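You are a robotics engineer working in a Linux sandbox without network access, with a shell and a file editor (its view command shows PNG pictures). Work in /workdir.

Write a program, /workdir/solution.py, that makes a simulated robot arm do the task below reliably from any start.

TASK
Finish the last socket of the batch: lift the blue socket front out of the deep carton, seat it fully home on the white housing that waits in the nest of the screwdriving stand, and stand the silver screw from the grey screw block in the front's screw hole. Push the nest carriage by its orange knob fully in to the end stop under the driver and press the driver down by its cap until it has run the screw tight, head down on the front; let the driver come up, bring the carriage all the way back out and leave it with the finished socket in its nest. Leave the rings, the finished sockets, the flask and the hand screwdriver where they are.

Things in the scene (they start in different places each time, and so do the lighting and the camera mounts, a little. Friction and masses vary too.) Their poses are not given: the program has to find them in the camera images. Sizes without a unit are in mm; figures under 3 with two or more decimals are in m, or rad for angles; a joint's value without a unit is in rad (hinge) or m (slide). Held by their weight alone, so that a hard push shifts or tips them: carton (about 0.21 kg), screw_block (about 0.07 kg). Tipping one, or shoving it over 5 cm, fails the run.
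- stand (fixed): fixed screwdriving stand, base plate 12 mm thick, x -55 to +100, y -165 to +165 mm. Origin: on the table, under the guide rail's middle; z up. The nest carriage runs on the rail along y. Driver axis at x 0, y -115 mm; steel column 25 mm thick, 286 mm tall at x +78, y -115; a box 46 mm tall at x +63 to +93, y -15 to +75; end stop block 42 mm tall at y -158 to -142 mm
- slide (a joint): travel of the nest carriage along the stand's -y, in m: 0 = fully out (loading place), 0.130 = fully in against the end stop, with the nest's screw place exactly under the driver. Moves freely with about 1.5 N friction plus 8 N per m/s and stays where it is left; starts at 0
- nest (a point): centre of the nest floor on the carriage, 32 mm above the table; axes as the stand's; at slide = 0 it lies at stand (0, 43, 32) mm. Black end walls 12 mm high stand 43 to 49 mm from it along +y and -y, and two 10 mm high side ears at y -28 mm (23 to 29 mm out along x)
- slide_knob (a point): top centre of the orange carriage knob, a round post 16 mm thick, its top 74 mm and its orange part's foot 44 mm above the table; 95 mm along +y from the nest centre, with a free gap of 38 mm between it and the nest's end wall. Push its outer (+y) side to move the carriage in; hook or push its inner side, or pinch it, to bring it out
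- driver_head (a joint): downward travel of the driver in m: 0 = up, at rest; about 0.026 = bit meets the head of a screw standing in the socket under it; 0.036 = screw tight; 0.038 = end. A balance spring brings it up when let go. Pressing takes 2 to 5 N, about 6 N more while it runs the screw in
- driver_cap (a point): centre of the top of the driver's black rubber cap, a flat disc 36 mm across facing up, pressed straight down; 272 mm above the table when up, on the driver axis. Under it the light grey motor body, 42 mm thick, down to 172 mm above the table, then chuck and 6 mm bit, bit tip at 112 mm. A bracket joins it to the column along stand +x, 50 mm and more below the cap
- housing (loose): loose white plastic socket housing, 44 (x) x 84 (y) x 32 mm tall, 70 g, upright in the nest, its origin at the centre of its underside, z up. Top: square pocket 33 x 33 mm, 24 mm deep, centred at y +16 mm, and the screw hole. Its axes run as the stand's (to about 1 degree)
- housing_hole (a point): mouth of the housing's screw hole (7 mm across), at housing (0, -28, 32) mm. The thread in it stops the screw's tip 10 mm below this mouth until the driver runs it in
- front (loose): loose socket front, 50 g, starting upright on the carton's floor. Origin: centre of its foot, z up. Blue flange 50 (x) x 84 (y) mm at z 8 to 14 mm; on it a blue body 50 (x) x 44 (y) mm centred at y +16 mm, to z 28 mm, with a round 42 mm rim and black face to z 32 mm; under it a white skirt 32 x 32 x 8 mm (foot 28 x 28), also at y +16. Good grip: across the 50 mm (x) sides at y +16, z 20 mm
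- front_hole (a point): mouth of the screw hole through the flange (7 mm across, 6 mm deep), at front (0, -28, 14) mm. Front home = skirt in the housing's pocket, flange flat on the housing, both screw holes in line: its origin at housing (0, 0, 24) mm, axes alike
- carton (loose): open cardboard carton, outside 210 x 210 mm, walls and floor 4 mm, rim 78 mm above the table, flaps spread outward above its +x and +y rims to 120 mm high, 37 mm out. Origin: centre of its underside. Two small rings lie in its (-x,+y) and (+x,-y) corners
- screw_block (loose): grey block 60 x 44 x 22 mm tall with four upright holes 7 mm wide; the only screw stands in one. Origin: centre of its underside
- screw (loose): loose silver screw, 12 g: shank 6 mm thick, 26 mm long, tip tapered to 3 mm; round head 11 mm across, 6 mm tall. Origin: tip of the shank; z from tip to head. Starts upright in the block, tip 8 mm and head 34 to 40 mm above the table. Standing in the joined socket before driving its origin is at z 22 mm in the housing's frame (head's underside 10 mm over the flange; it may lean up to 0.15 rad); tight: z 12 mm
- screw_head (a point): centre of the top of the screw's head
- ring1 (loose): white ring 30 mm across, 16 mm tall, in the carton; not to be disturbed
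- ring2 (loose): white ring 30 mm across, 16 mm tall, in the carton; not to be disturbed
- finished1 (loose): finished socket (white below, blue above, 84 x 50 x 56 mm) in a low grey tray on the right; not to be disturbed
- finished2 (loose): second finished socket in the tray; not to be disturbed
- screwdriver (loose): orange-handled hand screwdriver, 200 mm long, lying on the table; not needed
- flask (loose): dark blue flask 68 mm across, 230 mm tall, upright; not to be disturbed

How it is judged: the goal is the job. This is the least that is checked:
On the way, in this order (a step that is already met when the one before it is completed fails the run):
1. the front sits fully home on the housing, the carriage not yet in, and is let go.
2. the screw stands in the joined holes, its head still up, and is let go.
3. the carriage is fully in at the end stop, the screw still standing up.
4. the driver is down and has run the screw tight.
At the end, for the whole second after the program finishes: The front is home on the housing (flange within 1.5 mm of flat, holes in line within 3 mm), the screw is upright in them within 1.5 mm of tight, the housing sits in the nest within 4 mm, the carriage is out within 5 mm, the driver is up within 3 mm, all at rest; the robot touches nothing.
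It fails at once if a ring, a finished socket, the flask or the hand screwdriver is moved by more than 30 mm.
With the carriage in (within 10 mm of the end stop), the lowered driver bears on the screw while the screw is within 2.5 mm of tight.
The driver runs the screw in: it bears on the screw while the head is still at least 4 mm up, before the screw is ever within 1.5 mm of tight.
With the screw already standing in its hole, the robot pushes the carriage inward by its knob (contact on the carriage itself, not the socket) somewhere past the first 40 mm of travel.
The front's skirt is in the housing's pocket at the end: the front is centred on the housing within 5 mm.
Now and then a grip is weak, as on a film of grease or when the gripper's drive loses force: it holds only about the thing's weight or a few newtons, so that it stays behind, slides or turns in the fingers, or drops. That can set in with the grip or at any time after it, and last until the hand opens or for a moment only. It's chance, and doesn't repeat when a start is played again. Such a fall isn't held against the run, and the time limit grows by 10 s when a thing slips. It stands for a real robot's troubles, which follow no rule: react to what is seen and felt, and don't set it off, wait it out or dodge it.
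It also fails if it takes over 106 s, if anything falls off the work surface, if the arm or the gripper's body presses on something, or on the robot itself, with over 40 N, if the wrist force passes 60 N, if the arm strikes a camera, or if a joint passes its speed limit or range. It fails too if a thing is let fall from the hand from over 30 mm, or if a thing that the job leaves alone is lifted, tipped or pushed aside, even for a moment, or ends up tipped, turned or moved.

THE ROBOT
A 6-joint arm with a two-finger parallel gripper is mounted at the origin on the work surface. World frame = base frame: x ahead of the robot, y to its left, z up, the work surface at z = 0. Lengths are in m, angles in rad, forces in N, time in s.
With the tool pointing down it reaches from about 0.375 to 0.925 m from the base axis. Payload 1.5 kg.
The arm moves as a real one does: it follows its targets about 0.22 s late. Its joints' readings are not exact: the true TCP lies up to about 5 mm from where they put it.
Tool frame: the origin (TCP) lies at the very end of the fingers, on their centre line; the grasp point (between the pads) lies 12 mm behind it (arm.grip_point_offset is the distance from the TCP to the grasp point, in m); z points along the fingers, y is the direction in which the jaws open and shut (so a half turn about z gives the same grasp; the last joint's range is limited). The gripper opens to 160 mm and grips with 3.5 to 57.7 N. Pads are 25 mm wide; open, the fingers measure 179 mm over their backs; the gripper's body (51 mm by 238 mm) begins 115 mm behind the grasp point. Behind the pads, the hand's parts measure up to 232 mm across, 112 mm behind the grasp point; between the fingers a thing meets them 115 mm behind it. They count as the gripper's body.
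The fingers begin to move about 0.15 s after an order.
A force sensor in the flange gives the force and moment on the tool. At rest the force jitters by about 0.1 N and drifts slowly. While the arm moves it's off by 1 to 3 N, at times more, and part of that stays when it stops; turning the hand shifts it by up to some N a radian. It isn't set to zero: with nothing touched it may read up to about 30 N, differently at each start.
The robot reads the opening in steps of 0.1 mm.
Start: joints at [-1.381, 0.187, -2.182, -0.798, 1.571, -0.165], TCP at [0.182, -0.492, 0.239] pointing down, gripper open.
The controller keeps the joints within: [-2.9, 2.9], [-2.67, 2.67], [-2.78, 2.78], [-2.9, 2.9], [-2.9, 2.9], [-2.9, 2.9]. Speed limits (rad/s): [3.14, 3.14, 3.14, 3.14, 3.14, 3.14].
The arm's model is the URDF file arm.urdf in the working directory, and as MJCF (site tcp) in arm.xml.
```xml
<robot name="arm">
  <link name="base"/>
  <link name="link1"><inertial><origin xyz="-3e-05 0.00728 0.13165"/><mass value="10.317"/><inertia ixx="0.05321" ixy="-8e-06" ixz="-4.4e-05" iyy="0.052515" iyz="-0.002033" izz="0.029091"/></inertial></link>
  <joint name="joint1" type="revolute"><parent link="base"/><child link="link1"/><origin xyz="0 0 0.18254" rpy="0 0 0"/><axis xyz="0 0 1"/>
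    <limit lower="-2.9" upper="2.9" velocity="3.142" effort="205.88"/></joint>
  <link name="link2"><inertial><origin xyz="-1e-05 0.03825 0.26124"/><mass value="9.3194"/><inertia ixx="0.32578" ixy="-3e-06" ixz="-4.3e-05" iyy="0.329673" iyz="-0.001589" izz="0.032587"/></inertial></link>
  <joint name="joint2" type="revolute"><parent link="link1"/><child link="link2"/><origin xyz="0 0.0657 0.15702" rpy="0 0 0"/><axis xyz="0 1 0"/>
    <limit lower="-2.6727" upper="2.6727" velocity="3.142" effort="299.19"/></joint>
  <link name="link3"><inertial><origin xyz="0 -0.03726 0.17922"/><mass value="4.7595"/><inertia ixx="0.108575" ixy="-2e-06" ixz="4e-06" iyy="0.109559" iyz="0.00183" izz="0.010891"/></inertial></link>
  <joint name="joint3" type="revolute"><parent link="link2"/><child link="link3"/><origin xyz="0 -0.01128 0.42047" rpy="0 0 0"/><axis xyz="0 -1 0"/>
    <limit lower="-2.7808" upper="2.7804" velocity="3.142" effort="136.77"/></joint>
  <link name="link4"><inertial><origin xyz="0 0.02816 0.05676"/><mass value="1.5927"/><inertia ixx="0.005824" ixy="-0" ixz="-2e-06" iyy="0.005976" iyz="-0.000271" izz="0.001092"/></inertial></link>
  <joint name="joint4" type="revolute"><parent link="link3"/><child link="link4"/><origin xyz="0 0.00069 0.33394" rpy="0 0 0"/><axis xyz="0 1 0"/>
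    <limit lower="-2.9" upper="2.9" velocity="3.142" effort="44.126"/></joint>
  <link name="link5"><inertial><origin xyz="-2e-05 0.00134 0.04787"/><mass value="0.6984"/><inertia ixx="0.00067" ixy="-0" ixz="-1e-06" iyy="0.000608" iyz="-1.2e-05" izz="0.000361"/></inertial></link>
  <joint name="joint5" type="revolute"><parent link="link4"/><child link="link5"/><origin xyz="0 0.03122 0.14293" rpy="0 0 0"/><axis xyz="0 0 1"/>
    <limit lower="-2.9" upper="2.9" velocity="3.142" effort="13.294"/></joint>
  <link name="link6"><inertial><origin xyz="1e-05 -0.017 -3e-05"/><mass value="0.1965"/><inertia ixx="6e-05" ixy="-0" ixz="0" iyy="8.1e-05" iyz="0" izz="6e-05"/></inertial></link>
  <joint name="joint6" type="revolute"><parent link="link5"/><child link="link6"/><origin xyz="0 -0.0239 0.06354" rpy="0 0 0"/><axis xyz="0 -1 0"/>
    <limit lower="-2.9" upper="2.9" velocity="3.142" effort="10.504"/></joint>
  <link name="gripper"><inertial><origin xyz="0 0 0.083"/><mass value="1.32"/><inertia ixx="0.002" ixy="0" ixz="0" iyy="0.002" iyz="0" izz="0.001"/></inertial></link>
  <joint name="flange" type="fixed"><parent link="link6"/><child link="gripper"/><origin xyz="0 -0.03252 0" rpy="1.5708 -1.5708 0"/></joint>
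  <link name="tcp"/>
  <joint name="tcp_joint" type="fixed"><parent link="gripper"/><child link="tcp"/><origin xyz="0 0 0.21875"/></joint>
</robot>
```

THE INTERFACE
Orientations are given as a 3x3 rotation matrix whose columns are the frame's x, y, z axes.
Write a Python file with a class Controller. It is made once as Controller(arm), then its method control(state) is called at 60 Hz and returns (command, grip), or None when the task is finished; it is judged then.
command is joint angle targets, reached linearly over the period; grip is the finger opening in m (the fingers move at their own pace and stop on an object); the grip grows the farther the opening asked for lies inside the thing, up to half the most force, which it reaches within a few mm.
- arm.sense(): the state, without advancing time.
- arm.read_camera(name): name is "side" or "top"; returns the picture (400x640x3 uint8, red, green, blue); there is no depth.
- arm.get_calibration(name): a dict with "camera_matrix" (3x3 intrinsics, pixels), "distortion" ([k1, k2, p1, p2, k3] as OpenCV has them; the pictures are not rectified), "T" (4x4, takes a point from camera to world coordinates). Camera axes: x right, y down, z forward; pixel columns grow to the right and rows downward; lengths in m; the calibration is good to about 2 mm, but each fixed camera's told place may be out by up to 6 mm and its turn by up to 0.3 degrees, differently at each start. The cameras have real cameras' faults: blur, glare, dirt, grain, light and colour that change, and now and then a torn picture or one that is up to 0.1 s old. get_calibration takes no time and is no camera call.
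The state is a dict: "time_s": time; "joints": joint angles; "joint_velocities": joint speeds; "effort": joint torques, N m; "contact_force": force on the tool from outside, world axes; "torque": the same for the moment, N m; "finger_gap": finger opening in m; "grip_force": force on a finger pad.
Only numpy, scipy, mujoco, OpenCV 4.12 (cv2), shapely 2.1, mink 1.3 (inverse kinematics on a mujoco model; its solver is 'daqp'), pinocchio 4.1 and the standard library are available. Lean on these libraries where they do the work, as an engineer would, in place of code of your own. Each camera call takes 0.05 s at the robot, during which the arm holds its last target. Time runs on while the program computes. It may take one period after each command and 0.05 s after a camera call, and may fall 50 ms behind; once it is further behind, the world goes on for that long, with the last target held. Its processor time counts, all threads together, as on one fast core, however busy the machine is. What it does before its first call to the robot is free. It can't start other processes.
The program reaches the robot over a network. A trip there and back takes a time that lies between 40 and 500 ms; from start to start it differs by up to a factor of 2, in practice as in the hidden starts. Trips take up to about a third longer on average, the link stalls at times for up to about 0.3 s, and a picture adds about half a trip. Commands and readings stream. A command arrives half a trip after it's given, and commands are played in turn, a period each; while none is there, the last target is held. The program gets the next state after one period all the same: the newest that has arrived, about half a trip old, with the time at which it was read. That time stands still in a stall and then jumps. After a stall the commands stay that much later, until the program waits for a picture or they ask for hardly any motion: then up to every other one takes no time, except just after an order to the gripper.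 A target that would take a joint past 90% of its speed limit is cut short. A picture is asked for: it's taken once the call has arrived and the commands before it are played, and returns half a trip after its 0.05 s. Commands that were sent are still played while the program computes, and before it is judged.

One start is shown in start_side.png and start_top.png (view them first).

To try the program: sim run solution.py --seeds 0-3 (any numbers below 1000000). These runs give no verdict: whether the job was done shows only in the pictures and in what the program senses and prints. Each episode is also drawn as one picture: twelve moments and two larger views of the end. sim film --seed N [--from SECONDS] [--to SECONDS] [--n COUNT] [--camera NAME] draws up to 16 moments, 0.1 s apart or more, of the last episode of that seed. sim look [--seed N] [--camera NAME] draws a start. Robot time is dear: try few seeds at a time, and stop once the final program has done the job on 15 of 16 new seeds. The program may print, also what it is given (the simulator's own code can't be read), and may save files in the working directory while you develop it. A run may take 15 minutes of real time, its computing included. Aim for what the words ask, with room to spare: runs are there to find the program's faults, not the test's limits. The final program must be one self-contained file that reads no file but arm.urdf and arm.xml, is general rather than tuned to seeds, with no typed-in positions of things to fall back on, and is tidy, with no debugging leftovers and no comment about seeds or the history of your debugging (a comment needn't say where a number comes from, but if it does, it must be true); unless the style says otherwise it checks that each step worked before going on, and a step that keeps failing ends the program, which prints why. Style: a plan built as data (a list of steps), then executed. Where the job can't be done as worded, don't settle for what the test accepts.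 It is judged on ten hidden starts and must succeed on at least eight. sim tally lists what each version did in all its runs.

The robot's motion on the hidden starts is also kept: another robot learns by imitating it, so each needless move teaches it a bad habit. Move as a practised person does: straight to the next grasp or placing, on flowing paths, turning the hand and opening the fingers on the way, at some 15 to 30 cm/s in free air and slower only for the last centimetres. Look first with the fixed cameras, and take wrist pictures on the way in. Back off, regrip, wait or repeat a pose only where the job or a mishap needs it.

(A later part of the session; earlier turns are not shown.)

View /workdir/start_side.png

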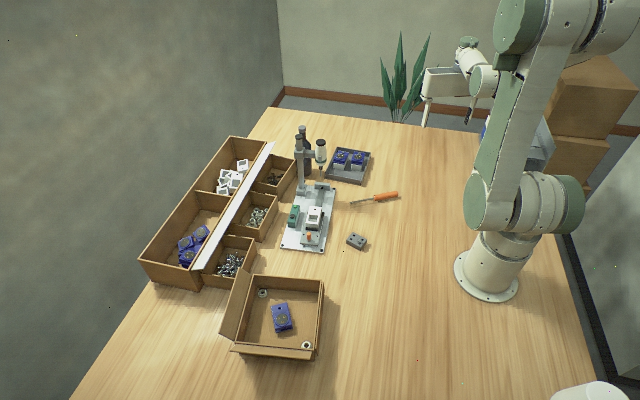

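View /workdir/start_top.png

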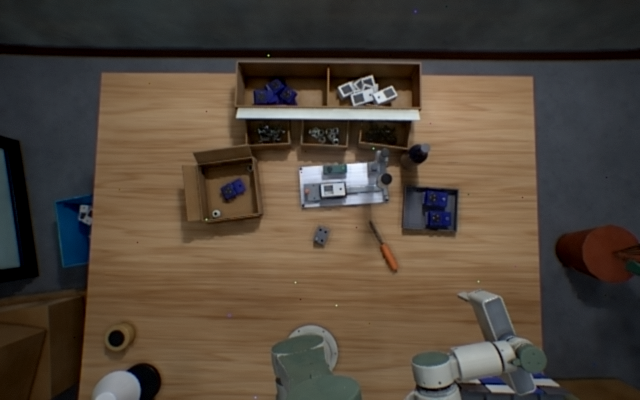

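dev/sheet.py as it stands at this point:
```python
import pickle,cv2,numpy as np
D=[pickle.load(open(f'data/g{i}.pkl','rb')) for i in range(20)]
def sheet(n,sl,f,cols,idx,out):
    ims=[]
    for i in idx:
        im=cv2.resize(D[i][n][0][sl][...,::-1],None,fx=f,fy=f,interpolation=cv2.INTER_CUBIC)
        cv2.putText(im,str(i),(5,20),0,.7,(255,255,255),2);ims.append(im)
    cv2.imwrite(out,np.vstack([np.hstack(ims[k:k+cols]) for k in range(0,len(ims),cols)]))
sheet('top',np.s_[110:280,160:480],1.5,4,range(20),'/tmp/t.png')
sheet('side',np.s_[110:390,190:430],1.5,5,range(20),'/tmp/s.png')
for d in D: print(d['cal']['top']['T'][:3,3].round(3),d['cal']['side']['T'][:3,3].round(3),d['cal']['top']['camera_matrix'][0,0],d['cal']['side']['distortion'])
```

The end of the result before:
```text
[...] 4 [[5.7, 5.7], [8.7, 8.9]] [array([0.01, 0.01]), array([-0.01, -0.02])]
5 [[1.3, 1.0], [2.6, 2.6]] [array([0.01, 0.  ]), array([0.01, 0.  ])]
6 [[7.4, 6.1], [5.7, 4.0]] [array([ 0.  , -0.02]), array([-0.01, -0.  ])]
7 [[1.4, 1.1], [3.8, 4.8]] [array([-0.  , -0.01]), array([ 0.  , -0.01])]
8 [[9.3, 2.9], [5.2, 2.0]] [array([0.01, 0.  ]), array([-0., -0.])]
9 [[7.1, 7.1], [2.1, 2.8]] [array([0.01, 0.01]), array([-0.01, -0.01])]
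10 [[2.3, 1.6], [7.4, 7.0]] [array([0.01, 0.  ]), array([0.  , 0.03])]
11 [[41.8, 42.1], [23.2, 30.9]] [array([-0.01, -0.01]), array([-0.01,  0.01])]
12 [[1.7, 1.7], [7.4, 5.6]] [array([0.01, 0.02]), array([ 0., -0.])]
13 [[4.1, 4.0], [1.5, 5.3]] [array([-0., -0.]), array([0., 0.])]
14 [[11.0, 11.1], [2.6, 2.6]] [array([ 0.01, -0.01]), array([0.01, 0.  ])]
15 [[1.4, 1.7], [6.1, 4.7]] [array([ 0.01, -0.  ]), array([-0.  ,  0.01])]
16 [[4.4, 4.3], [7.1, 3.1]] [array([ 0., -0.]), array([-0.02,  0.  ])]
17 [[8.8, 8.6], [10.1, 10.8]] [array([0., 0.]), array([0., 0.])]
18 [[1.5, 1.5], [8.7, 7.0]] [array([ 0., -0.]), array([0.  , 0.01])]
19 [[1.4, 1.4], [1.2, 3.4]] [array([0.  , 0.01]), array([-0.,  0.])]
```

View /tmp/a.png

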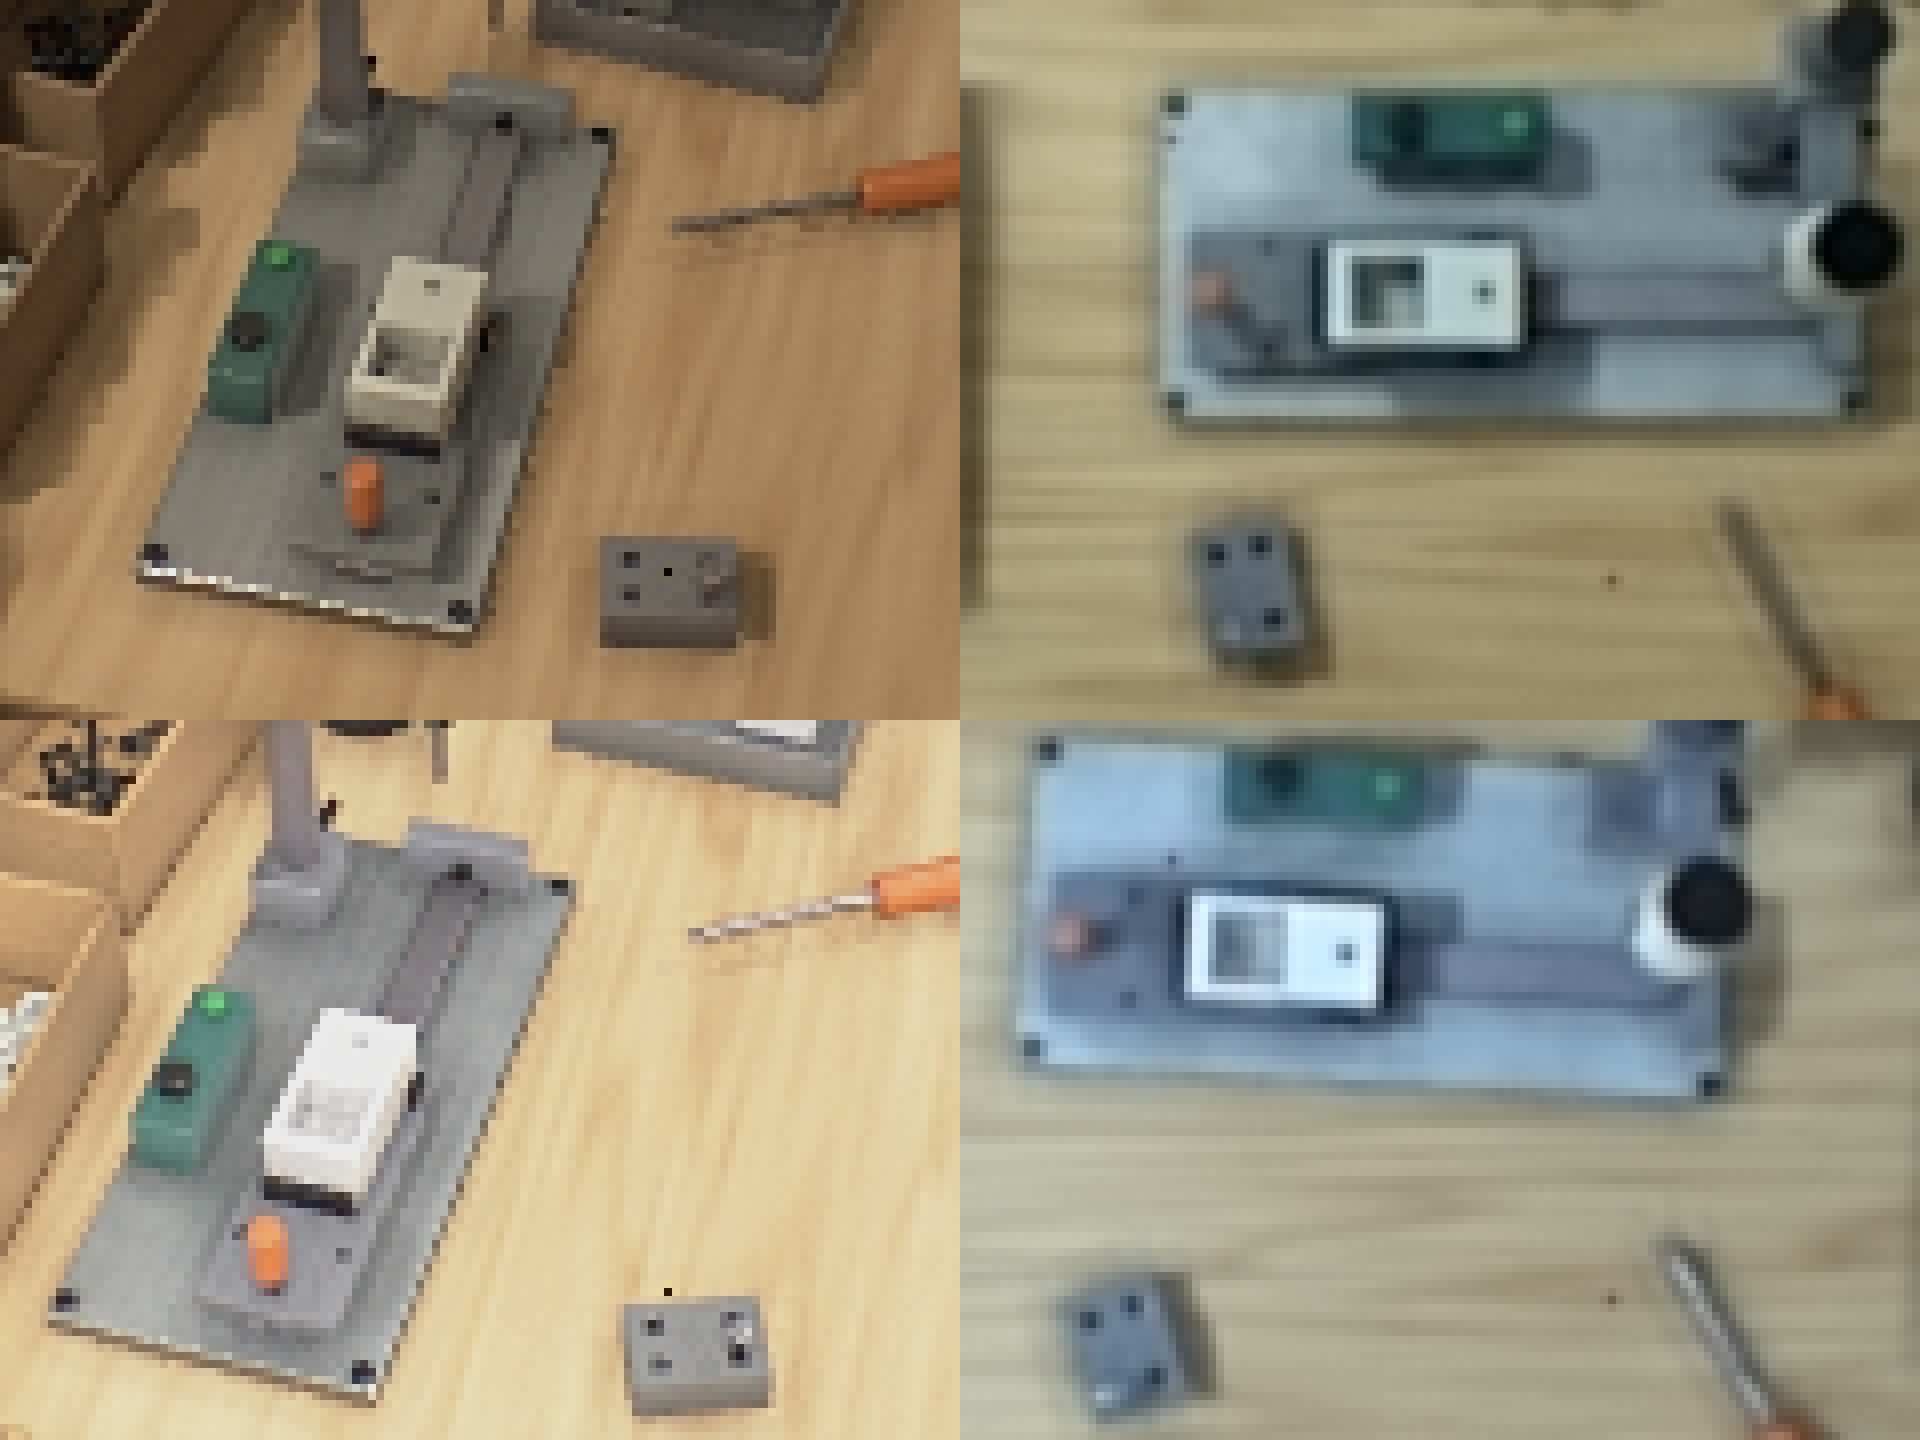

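```bash
cd /workdir; cat > dev/vis.py <<'E'
import cv2
import numpy as np
from scipy.spatial.transform import Rotation

cv2.setNumThreads(1)
MM = 1e-3
UP = np.array([0.0, 0.0, 1.0])


def rot_z(angle):
    c, s = np.cos(angle), np.sin(angle)
    return np.array([[c, -s, 0.0], [s, c, 0.0], [0.0, 0.0, 1.0]])


def place(pose, point_mm):
    """World position of a point given in mm in the frame of pose = (x, y, z, yaw)."""
    return pose[:3] + MM * np.asarray(point_mm, float) @ rot_z(pose[3]).T


# ---------------------------------------------------------------- shapes
WOOD, STEEL, GREY, BLACK = (175, 135, 95), (150, 153, 158), (105, 107, 112), (30, 30, 32)
WHITE, BLUE, GREEN, ORANGE = (225, 225, 220), (50, 50, 130), (45, 105, 90), (225, 115, 50)


def rect(x0, x1, y0, y1):
    return np.array([(x0, y0), (x1, y0), (x1, y1), (x0, y1)], float)


def disc(x, y, diameter):
    a = np.linspace(0, 2 * np.pi, 12, endpoint=False)
    return np.column_stack([np.cos(a), np.sin(a)]) * diameter * 0.512 + (x, y)


class Shape:
    """Upright prisms (name, outline, z0, z1, colour, shading), in mm, listed in painting order.

    Faces of one name and facing share a patch, whose colour is fitted to each picture. Shading is
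    how much shadows and gloss may vary the brightness within a patch. Patch 0 is the background.
    """

    def __init__(self, parts, ground=WOOD):
        patches, colours, shading = {None: 0}, [ground], [0.25]
        self.faces, points, normals = [], [], []
        for name, outline, z0, z1, colour, shade in parts:
            n = len(outline)
            faces = []
            for i in range(n if z1 > z0 else 0):
                a, b = outline[i], outline[(i + 1) % n]
                normal = np.array([b[1] - a[1], a[0] - b[0], 0.0])
                facing = int(np.arctan2(normal[1], normal[0]) // (np.pi / 2) % 4) if n > 4 else i
                faces.append((facing, [(*a, z0), (*b, z0), (*b, z1), (*a, z1)], normal))
            faces.append(('top', [(*p, z1) for p in outline], UP))
            for facing, corners, normal in faces:
                if (name, facing) not in patches:
                    patches[name, facing] = len(patches)
                    colours.append(colour)
                    shading.append(shade)
                self.faces.append((patches[name, facing], len(points), len(points) + len(corners)))
                points += corners
                normals.append(normal)
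        self.points, self.normals = np.array(points), np.array(normals)
        self.anchors = [start for _, start, _ in self.faces]
        self.colours, self.shading = np.float32(colours), np.float32(shading)

    def paint(self, canvas, pixels, facing):
        fixed = np.int32(np.round(pixels * 16))
        for i in np.flatnonzero(facing):
            patch, start, stop = self.faces[i]
            cv2.fillConvexPoly(canvas, fixed[start:stop], patch, cv2.LINE_8, 4)
        return canvas


class Camera:
    def __init__(self, calibration):
        self.K = np.asarray(calibration['camera_matrix'], float)
        self.distortion = np.asarray(calibration['distortion'], float)
        T = np.asarray(calibration['T'], float)
        self.R, self.centre = T[:3, :3], T[:3, 3]

    def project(self, points):
        p = (points - self.centre) @ self.R
        xy = p[..., :2] / p[..., 2:]
        k1, k2, p1, p2, k3 = self.distortion
        r2 = (xy ** 2).sum(-1, keepdims=True)
        xy = xy * (1 + r2 * (k1 + r2 * (k2 + r2 * k3)) + 2 * (xy @ [[p2], [p1]])) + r2 * (p2, p1)
        return xy * self.K.diagonal()[:2] + self.K[:2, 2]


class Fit:
    """Compares a shape with one picture, in a window around its expected pose."""
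    FINE, BLUR = 4, 0.7

    def __init__(self, shape, camera, picture, pose, margin=4):
        self.shape, self.camera = shape, camera
        pixels = camera.project(place(pose, shape.points))
        limit = np.array(picture.shape[1::-1])
        self.corner = np.clip(np.floor(pixels.min(0)).astype(int) - margin, 0, limit - 2)
        end = np.clip(np.ceil(pixels.max(0)).astype(int) + margin + 1, self.corner + 2, limit)
        self.size = tuple(int(v) for v in end - self.corner)
        window = picture[self.corner[1]:end[1], self.corner[0]:end[0]]
        self.seen = cv2.GaussianBlur(np.float32(window), (0, 0), camera.presmooth).reshape(-1, 3)

    def labels(self, pose):
        shape = self.shape
        points = place(pose, shape.points)
        facing = ((self.camera.centre - points[shape.anchors]) * (shape.normals @ rot_z(pose[3]).T)).sum(1) > 0
        pixels = (self.camera.project(points) - self.corner + 0.5) * self.FINE - 0.5
        canvas = np.zeros((self.size[1] * self.FINE, self.size[0] * self.FINE), np.uint8)
        return shape.paint(canvas, pixels, facing)

    def draw(self, pose, colours):
        fine = np.take(colours, self.labels(pose), axis=0)
        return cv2.GaussianBlur(cv2.resize(fine, self.size, interpolation=cv2.INTER_AREA), (0, 0), self.camera.blur)

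    def explain(self, pose):
        """Best patch colours for this pose, the residual, and the pixels' shading directions."""
        (w, h), n = self.size, len(self.shape.colours)
        cell = (np.arange(h * self.FINE)[:, None] // self.FINE * w + np.arange(w * self.FINE) // self.FINE) * n
        cover = np.bincount((cell + self.labels(pose)).ravel(), minlength=w * h * n)
        cover = np.float32(cover).reshape(h, w, n) / self.FINE ** 2
        cover = cv2.GaussianBlur(cover, (0, 0), self.camera.blur).reshape(-1, n)
        near = cv2.dilate(np.float32(cover[:, 0] < 0.9).reshape(h, w), np.ones((5, 5))).ravel()
        weighted = cover.T * near
        mean = (weighted @ self.seen) / (weighted.sum(1)[:, None] + 1e-3)
        colours = np.linalg.solve(weighted @ cover + 0.05 * np.eye(n), weighted @ self.seen + 0.05 * mean)
        colours = np.float32(colours)
        return colours, self.seen - cover @ colours, cover @ (colours * self.shape.shading[:, None]), near

    def refine(self, pose, rounds=6):
        pose = np.array(pose, float)
        reach = MM * np.abs(self.shape.points[:, :2]).max()
        steps = np.array([[1.5 * MM, 0, 0, 0], [0, 1.5 * MM, 0, 0], [0, 0, 0, 2 * MM / reach]])
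        for _ in range(rounds):
            colours, residual, shade, near = self.explain(pose)
            noise = 0.04 * self.seen.mean() + 1
            size2 = (shade ** 2).sum(1, keepdims=True) + 1e-6
            damp = shade * (1 - noise / np.sqrt(noise ** 2 + size2)) / size2

            def whiten(v):
                return (v - damp * (v * shade).sum(1, keepdims=True)) / noise

            r = whiten(residual)
            weight = np.sqrt(near / (1 + (r ** 2).sum(1) / 9))[:, None]
            J = np.column_stack([(weight * whiten((self.draw(pose + s, colours) - self.draw(pose - s, colours)).reshape(-1, 3) / 2)).ravel() for s in steps])
            move = np.linalg.solve(J.T @ J + 1e-3 * np.eye(3), J.T @ (weight * r).ravel())
            pose += np.clip(1.3 * move, -2, 2) @ steps
            if np.abs(move).max() < 0.04:
                break
        spread = self.seen - np.average(self.seen, 0, near + 1e-9)
        self.match = 1 - (near @ residual ** 2).sum() / ((near @ spread ** 2).sum() + 1e-6)
        self.colours=colours; self.cost=(near*np.log1p((r**2).sum(1)/9)).sum()/near.sum(); self.rounds=_+1
        return pose


CELL = 4 * MM
AREA = np.array([[0.25, -0.45], [0.85, 0.55]])


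def contrast(picture):
    """Brightness, warmth and greenness, little changed by the light's strength and colour."""
    return cv2.transform(np.log(np.float32(picture) + 20), np.array([[.1, .1, .1], [1, 0, -1], [-.8, 1.6, -.8]]))


def search(shape, camera, picture, z, plane, area=AREA, yaws=np.radians(np.arange(0, 360, 10)), margin=15, count=1):
    """Rough poses of a shape standing at height z, best first, from its plan view at `plane` mm."""
    xs, ys = (np.arange(a, b, CELL) for a, b in area.T)
    grid = np.stack(np.broadcast_arrays(xs, ys[:, None], z + plane * MM), -1)
    plan = contrast(cv2.remap(picture, np.float32(camera.project(grid)), None, cv2.INTER_LINEAR, borderMode=cv2.BORDER_REPLICATE))
    best, best_yaw = np.full(plan.shape[:2], -1, np.float32), np.zeros(plan.shape[:2])
    for yaw in yaws:
        flat = place(np.array([0, 0, 0, yaw]), shape.points)[:, :2] / CELL
        half = np.int32(np.ceil(np.abs(flat).max(0) + margin * MM / CELL))
        w, h = 2 * half + 1
        canvas = shape.paint(np.zeros((2 * h, 2 * w), np.uint8), (flat + half) * 2 + 0.5, shape.normals[:, 2] > 0)
        template = contrast(cv2.GaussianBlur(cv2.resize(shape.colours[canvas], (w, h), interpolation=cv2.INTER_AREA), (0, 0), 0.7))
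        score = cv2.matchTemplate(plan, template, cv2.TM_CCOEFF_NORMED)
        inner = np.s_[half[1]:-half[1], half[0]:-half[0]]
        best_yaw[inner][score > best[inner]] = yaw
        best[inner] = np.maximum(best[inner], score)
    found = []
    for _ in range(count):
        _, score, _, (i, j) = cv2.minMaxLoc(best)
        found.append((score, np.array([xs[i], ys[j], z, best_yaw[j, i]])))
        cv2.circle(best, (i, j), 10, -1, -1)
    return found


def housing_parts(y, z):
    return [('housing', rect(-22, 22, y - 42, y + 42), z, z + 32, WHITE, .05),
            ('pocket', rect(-16.5, 16.5, y - .5, y + 32.5), z + 32, z + 32, STEEL, .3),
            ('hole', disc(0, y - 28, 7), z + 32, z + 32, GREY, .05)]


STAND = Shape([
    ('plate', rect(-55, 100, -165, 165), 0, 12, STEEL, .2),
    *[('bolt', disc(x, y, 10), 12, 14, BLACK, .05) for x in (-46, 91) for y in (-156, 156)],
    ('stop', rect(-30, 30, -158, -142), 12, 42, GREY, .2),
    ('rail', rect(-12, 12, -142, 140), 12, 20, GREY, .2),
    ('box', rect(63, 93, -15, 75), 12, 46, GREEN, .2),
    ('carriage', rect(-32, 32, -8, 150), 22, 32, GREY, .2),
    ('wall', rect(-24, 24, -6, 0), 32, 44, BLACK, .05),
    ('wall', rect(23, 29, 7, 23), 32, 42, BLACK, .05),
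    *housing_parts(43, 32),
    ('wall', rect(-29, -23, 7, 23), 32, 42, BLACK, .05),
    ('wall', rect(-24, 24, 86, 92), 32, 44, BLACK, .05),
    ('knob', disc(0, 138, 16), 44, 74, ORANGE, .1),
])
FRONT = Shape([
    ('flange', rect(-25, 25, -42, 42), 8, 14, BLUE, .1),
    ('hole', disc(0, -28, 7), 14, 14, BLACK, .05),
    ('body', rect(-25, 25, -6, 38), 14, 28, BLUE, .1),
    ('rim', disc(0, 16, 42), 28, 32, BLUE, .1),
    ('face', disc(0, 16, 36), 32, 32, (60, 60, 60), .3),
])
HOLES = [(x, y) for x in (-18, 18) for y in (-10, 10)]
BLOCK = Shape([('block', rect(-30, 30, -22, 22), 0, 22, GREY, .05),
               *[(hole, disc(*hole, 7), 22, 22, BLACK, .05) for hole in HOLES]])
E
cat > dev/t1.py <<'E'
import sys,pickle,time; sys.path.insert(0,'dev')
from vis import *
np.set_printoptions(precision=1,suppress=True,linewidth=200)
res={}
for i in range(20):
    d=pickle.load(open(f'data/g{i}.pkl','rb'))
    cams={n:Camera(d['cal'][n]) for n in ('top','side')}
    cams['top'].presmooth=.4;cams['top'].blur=1.0;cams['side'].presmooth=.8;cams['side'].blur=.8
    for nm,sh,z,pl in (('stand',STAND,0,25),('front',FRONT,.004,22),('block',BLOCK,0,22)):
        out=[]
        for n in cams:
            im=np.mean(d[n],0).astype(np.float32)
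            t=time.process_time()
            c=search(sh,cams[n],im,z,pl,count=2); t1=time.process_time()
            p=c[0][1]
            for k in range(2):
                f=Fit(sh,cams[n],im,p); p=f.refine(p)
            res[i,nm,n]=p
            out.append('%.2f %.2f %s m%.2f t%.2f %.2f'%(c[0][0],c[1][0],p[[0,1,3]]*[1e3,1e3,57.3],f.match,t1-t,time.process_time()-t1))
        print(i,nm,*out,(res[i,nm,'top']-res[i,nm,'side'])[[0,1,3]]*[1e3,1e3,57.3],sep=' | ')
pickle.dump(res,open('/tmp/res.pkl','wb'))
E
OMP_NUM_THREADS=1 OPENBLAS_NUM_THREADS=1 python dev/t1.py
```

```text
0 | stand | 0.86 0.73 [ 610.6 -108.5  352. ] m0.50 t1.43 0.15 | 0.85 0.76 [ 601.7 -103.6  351.9] m0.81 t1.41 0.30 | [ 9.  -5.   0.1]
0 | front | 0.91 0.72 [588.9 288.4 334.1] m0.63 t1.31 0.04 | 0.93 0.72 [578.6 290.5 334.8] m0.96 t1.37 0.06 | [10.3 -2.2 -0.7]
0 | block | 0.90 0.79 [444.1  -9.9  18.4] m0.48 t1.39 0.06 | 0.91 0.70 [436.4  -6.7  23. ] m0.95 t1.33 0.03 | [ 7.7 -3.2 -4.7]
1 | stand | 0.89 0.77 [596.  -63.7   8.1] m0.46 t1.34 0.17 | 0.82 0.77 [597.9 -71.    7.7] m0.71 t1.35 0.21 | [-1.9  7.3  0.3]
1 | front | 0.91 0.76 [565.5 289.  358.1] m0.86 t1.29 0.04 | 0.91 0.74 [568.3 279.3  -1.7] m0.86 t1.17 0.04 | [ -2.8   9.7 359.8]
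1 | block | 0.93 0.82 [439.9  32.2 169.8] m0.56 t1.31 0.02 | 0.92 0.73 [443.5  22.9 169.3] m0.88 t1.34 0.03 | [-3.6  9.3  0.5]
2 | stand | 0.88 0.76 [ 594.4 -107.1  353.2] m0.53 t1.18 0.17 | 0.82 0.76 [596.5 -99.5 353.3] m0.80 t1.53 0.27 | [-2.1 -7.6 -0.2]
2 | front | 0.87 0.71 [564.9 298.8   0.8] m0.77 t1.43 0.03 | 0.94 0.73 [566.3 304.7   1.5] m0.92 t1.34 0.04 | [-1.3 -6.  -0.8]
2 | block | 0.88 0.82 [441.2  43.4   9.6] m0.46 t1.35 0.04 | 0.91 0.74 [444.   50.5   9.6] m0.93 t1.37 0.02 | [-2.8 -7.2  0.1]
3 | stand | 0.86 0.71 [ 579.6 -116.3    1.7] m0.45 t1.46 0.22 | 0.78 0.73 [ 579.3 -113.8    1.6] m0.72 t1.46 0.25 | [ 0.3 -2.5  0. ]
3 | front | 0.91 0.71 [583.5 272.7  23. ] m0.71 t1.27 0.06 | 0.93 0.74 [584.4 275.3  23.8] m0.72 t1.21 0.04 | [-0.9 -2.7 -0.7]
3 | block | 0.91 0.79 [444.    4.9  12.6] m0.35 t1.18 0.01 | 0.88 0.65 [443.5   6.7  13.9] m0.67 t1.09 0.02 | [ 0.5 -1.8 -1.3]
4 | stand | 0.85 0.70 [616.7 -97.1 352.6] m0.53 t1.25 0.12 | 0.82 0.71 [620.  -91.7 353. ] m0.68 t1.05 0.13 | [-3.3 -5.4 -0.4]
4 | front | 0.91 0.73 [587.7 296.2 352.3] m0.73 t1.05 0.04 | 0.90 0.72 [588.9 299.7 352.7] m0.79 t1.08 0.04 | [-1.2 -3.5 -0.4]
4 | block | 0.92 0.82 [433.1   0.2  22.2] m0.63 t1.21 0.02 | 0.88 0.72 [437.9   3.   20.7] m0.82 t1.18 0.02 | [-4.7 -2.8  1.5]
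5 | stand | 0.85 0.72 [613.3 -80.5  -3.4] m0.51 t1.31 0.13 | 0.76 0.70 [614.7 -78.3  -3.4] m0.84 t1.22 0.19 | [-1.3 -2.2  0. ]
5 | front | 0.91 0.74 [546.7 318.7  12.8] m0.85 t1.05 0.02 | 0.94 0.73 [546.5 319.9  13.7] m0.97 t0.97 0.02 | [ 0.2 -1.2 -0.9]
5 | block | 0.91 0.80 [439.7  38.6  16.1] m0.49 t0.99 0.01 | 0.86 0.68 [441.4  38.9  19.9] m0.95 t1.00 0.01 | [-1.7 -0.3 -3.8]
6 | stand | 0.85 0.73 [ 595.1 -127.4    5.5] m0.46 t1.14 0.11 | 0.77 0.74 [ 597.5 -122.9    5.1] m0.58 t0.99 0.08 | [-2.4 -4.5  0.4]
6 | front | 0.91 0.70 [548.7 287.8   6.7] m0.79 t0.98 0.03 | 0.91 0.71 [553.1 292.7   6.6] m0.76 t1.08 0.02 | [-4.4 -4.8  0.1]
6 | block | 0.91 0.80 [437.7 -13.2 166.9] m0.58 t1.11 0.02 | 0.93 0.73 [440.1  -7.9 165.7] m0.85 t1.07 0.01 | [-2.4 -5.3  1.2]
7 | stand | 0.82 0.69 [604.8 -77.3 355.7] m0.45 t1.34 0.15 | 0.77 0.71 [607.6 -71.3 355.7] m0.56 t1.42 0.29 | [-2.7 -6.   0. ]
7 | front | 0.91 0.71 [579.4 283.2 357.8] m0.78 t1.42 0.04 | 0.93 0.69 [581.8 287.7  -0.3] m0.75 t1.21 0.02 | [ -2.4  -4.5 358.1]
7 | block | 0.91 0.81 [429.9  -0.5  19.2] m0.46 t1.10 0.01 | 0.89 0.74 [432.5   3.4  21. ] m0.82 t1.01 0.01 | [-2.7 -3.9 -1.8]
8 | stand | 0.86 0.76 [591.8 -73.4   4.6] m0.53 t0.95 0.10 | 0.79 0.75 [588.2 -78.3   4.8] m0.66 t1.03 0.09 | [ 3.7  4.9 -0.3]
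8 | front | 0.91 0.69 [541.4 274.3 351.7] m0.65 t0.98 0.02 | 0.94 0.69 [537.6 270.7 352.6] m0.75 t0.97 0.02 | [ 3.8  3.6 -0.9]
8 | block | 0.93 0.81 [431.2 -33.8  -5.1] m0.47 t0.98 0.02 | 0.90 0.75 [426.7 -39.8 177.1] m0.83 t1.02 0.01 | [   4.5    6.  -182.2]
9 | stand | 0.85 0.70 [ 624.9 -107.2    5. ] m0.46 t1.00 0.10 | 0.82 0.73 [617.5 -95.3   5.1] m0.75 t1.32 0.18 | [  7.5 -11.9  -0.1]
9 | front | 0.90 0.72 [540.1 299.    7.2] m0.90 t1.21 0.03 | 0.93 0.71 [531.3 306.3   7.6] m0.96 t1.24 0.04 | [ 8.7 -7.3 -0.5]
9 | block | 0.91 0.83 [450.9  44.5   0.6] m0.44 t1.34 0.02 | 0.90 0.72 [444.6  52.6   2.8] m0.88 t1.33 0.02 | [ 6.3 -8.1 -2.2]
10 | stand | 0.86 0.72 [ 621.7 -113.8  353.9] m0.49 t1.42 0.17 | 0.82 0.70 [ 620.1 -102.5  354.1] m0.74 t1.38 0.27 | [  1.5 -11.2  -0.2]
10 | front | 0.91 0.74 [572.2 310.7  19.1] m0.87 t1.30 0.04 | 0.93 0.73 [569.  318.7  19.2] m0.85 t1.33 0.05 | [ 3.1 -8.  -0.1]
10 | block | 0.93 0.80 [437.8 -16.7   3.5] m0.40 t1.34 0.03 | 0.90 0.70 [436.9  -8.4   6.3] m0.82 t1.35 0.02 | [ 1.  -8.3 -2.8]
11 | stand | 0.80 0.78 [573.6 -98.2 352. ] m0.48 t1.42 0.13 | 0.81 0.77 [587.  -98.6 352.3] m0.65 t1.08 0.12 | [-13.5   0.5  -0.3]
11 | front | 0.92 0.68 [594.4 284.2  14.4] m0.90 t1.31 0.04 | 0.93 0.72 [607.  282.9  15.2] m0.87 t1.34 0.02 | [-12.6   1.3  -0.8]
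11 | block | 0.85 0.82 [427.6   6.1  17.4] m0.76 t1.17 0.03 | 0.93 0.72 [441.    7.2  13.5] m0.89 t1.33 0.02 | [-13.4  -1.    3.8]
12 | stand | 0.85 0.73 [587.  -69.1 354.5] m0.52 t1.39 0.17 | 0.71 0.62 [590.3 -69.6 355. ] m0.81 t1.37 0.20 | [-3.3  0.4 -0.5]
12 | front | 0.89 0.71 [584.3 296.4 357.3] m0.51 t1.13 0.03 | 0.91 0.67 [583.6 295.5  -0.6] m0.73 t1.16 0.04 | [  0.8   0.8 357.9]
12 | block | 0.91 0.82 [432.4  46.9  16.4] m0.34 t1.37 0.02 | 0.80 0.76 [433.2  45.6  18.4] m0.81 t1.34 0.02 | [-0.7  1.3 -2. ]
13 | stand | 0.84 0.73 [622.3 -74.7  -3.4] m0.51 t1.52 0.14 | 0.81 0.71 [614.  -76.5 356. ] m0.72 t1.49 0.29 | [   8.3    1.7 -359.5]
13 | front | 0.87 0.73 [588.3 304.    0.9] m0.80 t1.49 0.05 | 0.93 0.74 [579.1 301.4   1. ] m0.97 t1.42 0.03 | [ 9.3  2.6 -0.1]
13 | block | 0.92 0.83 [445.9  52.9   0.6] m0.54 t1.46 0.03 | 0.90 0.74 [437.3  49.1   4.8] m0.95 t1.39 0.02 | [ 8.6  3.8 -4.1]
14 | stand | 0.84 0.71 [ 612.7 -100.5    6.6] m0.54 t1.40 0.16 | 0.78 0.69 [ 618.9 -104.9    6.6] m0.51 t1.48 0.15 | [-6.2  4.4  0. ]
14 | front | 0.92 0.74 [571.1 301.5 354.2] m0.69 t1.29 0.04 | 0.91 0.72 [576.9 296.  353.8] m0.68 t1.15 0.05 | [-5.8  5.5  0.4]
14 | block | 0.93 0.83 [437.7 -42.7  17.2] m0.24 t1.25 0.02 | 0.89 0.74 [443.3 -47.2  18.8] m0.78 t1.10 0.01 | [-5.7  4.5 -1.6]
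15 | stand | 0.82 0.69 [607.6 -76.8 352.7] m0.54 t1.11 0.15 | 0.72 0.64 [604.5 -75.2 352.4] m0.77 t1.13 0.14 | [ 3.1 -1.6  0.2]
15 | front | 0.93 0.73 [569.7 320.9  25.5] m0.84 t1.08 0.03 | 0.90 0.70 [566.9 320.8  25.8] m0.82 t0.99 0.02 | [ 2.8  0.2 -0.4]
15 | block | 0.92 0.80 [440.8  31.2   3.2] m0.42 t1.02 0.01 | 0.84 0.65 [436.7  33.3   4.6] m0.75 t0.99 0.01 | [ 4.  -2.2 -1.5]
16 | stand | 0.84 0.72 [ 599.4 -106.9   -2.7] m0.48 t1.00 0.08 | 0.72 0.67 [ 608.7 -107.4   -2.5] m0.69 t1.07 0.10 | [-9.3  0.5 -0.2]
16 | front | 0.92 0.70 [534.3 297.1  28.4] m0.80 t1.00 0.04 | 0.93 0.64 [542.3 297.1  28.1] m0.79 t1.24 0.03 | [-8.   0.   0.3]
16 | block | 0.91 0.80 [428.8 -17.3 176.7] m0.29 t1.05 0.02 | 0.83 0.64 [438.  -17.7  -3.3] m0.84 t0.98 0.01 | [ -9.1   0.4 180. ]
17 | stand | 0.87 0.72 [ 610.  -110.2   -1.9] m0.52 t1.04 0.08 | 0.80 0.72 [ 617.7 -119.5   -2. ] m0.84 t1.12 0.17 | [-7.6  9.3  0.1]
17 | front | 0.91 0.71 [566.  290.3 337.3] m0.72 t1.04 0.04 | 0.92 0.72 [572.5 282.5 338.6] m0.95 t1.07 0.04 | [-6.4  7.8 -1.3]
17 | block | 0.92 0.81 [437.8  38.1 164.8] m0.55 t1.05 0.03 | 0.90 0.66 [443.8  28.  165.7] m0.96 t1.08 0.01 | [-6.  10.1 -0.9]
18 | stand | 0.84 0.75 [594.8 -82.8 353.3] m0.45 t1.10 0.13 | 0.79 0.75 [593.6 -75.  353. ] m0.56 t1.05 0.15 | [ 1.2 -7.8  0.3]
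18 | front | 0.92 0.76 [584.2 288.8 339. ] m0.79 t1.03 0.04 | 0.93 0.73 [582.2 294.5 339.4] m0.82 t1.06 0.04 | [ 2.1 -5.8 -0.3]
18 | block | 0.93 0.83 [444.5 -33.5   2.9] m0.44 t1.45 0.02 | 0.90 0.66 [443.8 -26.8   1.8] m0.64 t1.46 0.02 | [ 0.7 -6.8  1.2]
19 | stand | 0.88 0.76 [599.7 -68.2 352.5] m0.53 t1.47 0.19 | 0.79 0.72 [602.7 -73.1 352.7] m0.75 t1.44 0.19 | [-3.   5.  -0.1]
19 | front | 0.91 0.73 [561.3 309.1   6.1] m0.69 t1.09 0.06 | 0.90 0.65 [565.5 305.    5.8] m0.77 t1.22 0.03 | [-4.2  4.1  0.2]
19 | block | 0.92 0.82 [445.5   9.   19.7] m0.50 t1.22 0.02 | 0.78 0.74 [448.5   3.8  20.7] m0.81 t1.29 0.02 | [-3.   5.2 -1. ]
```

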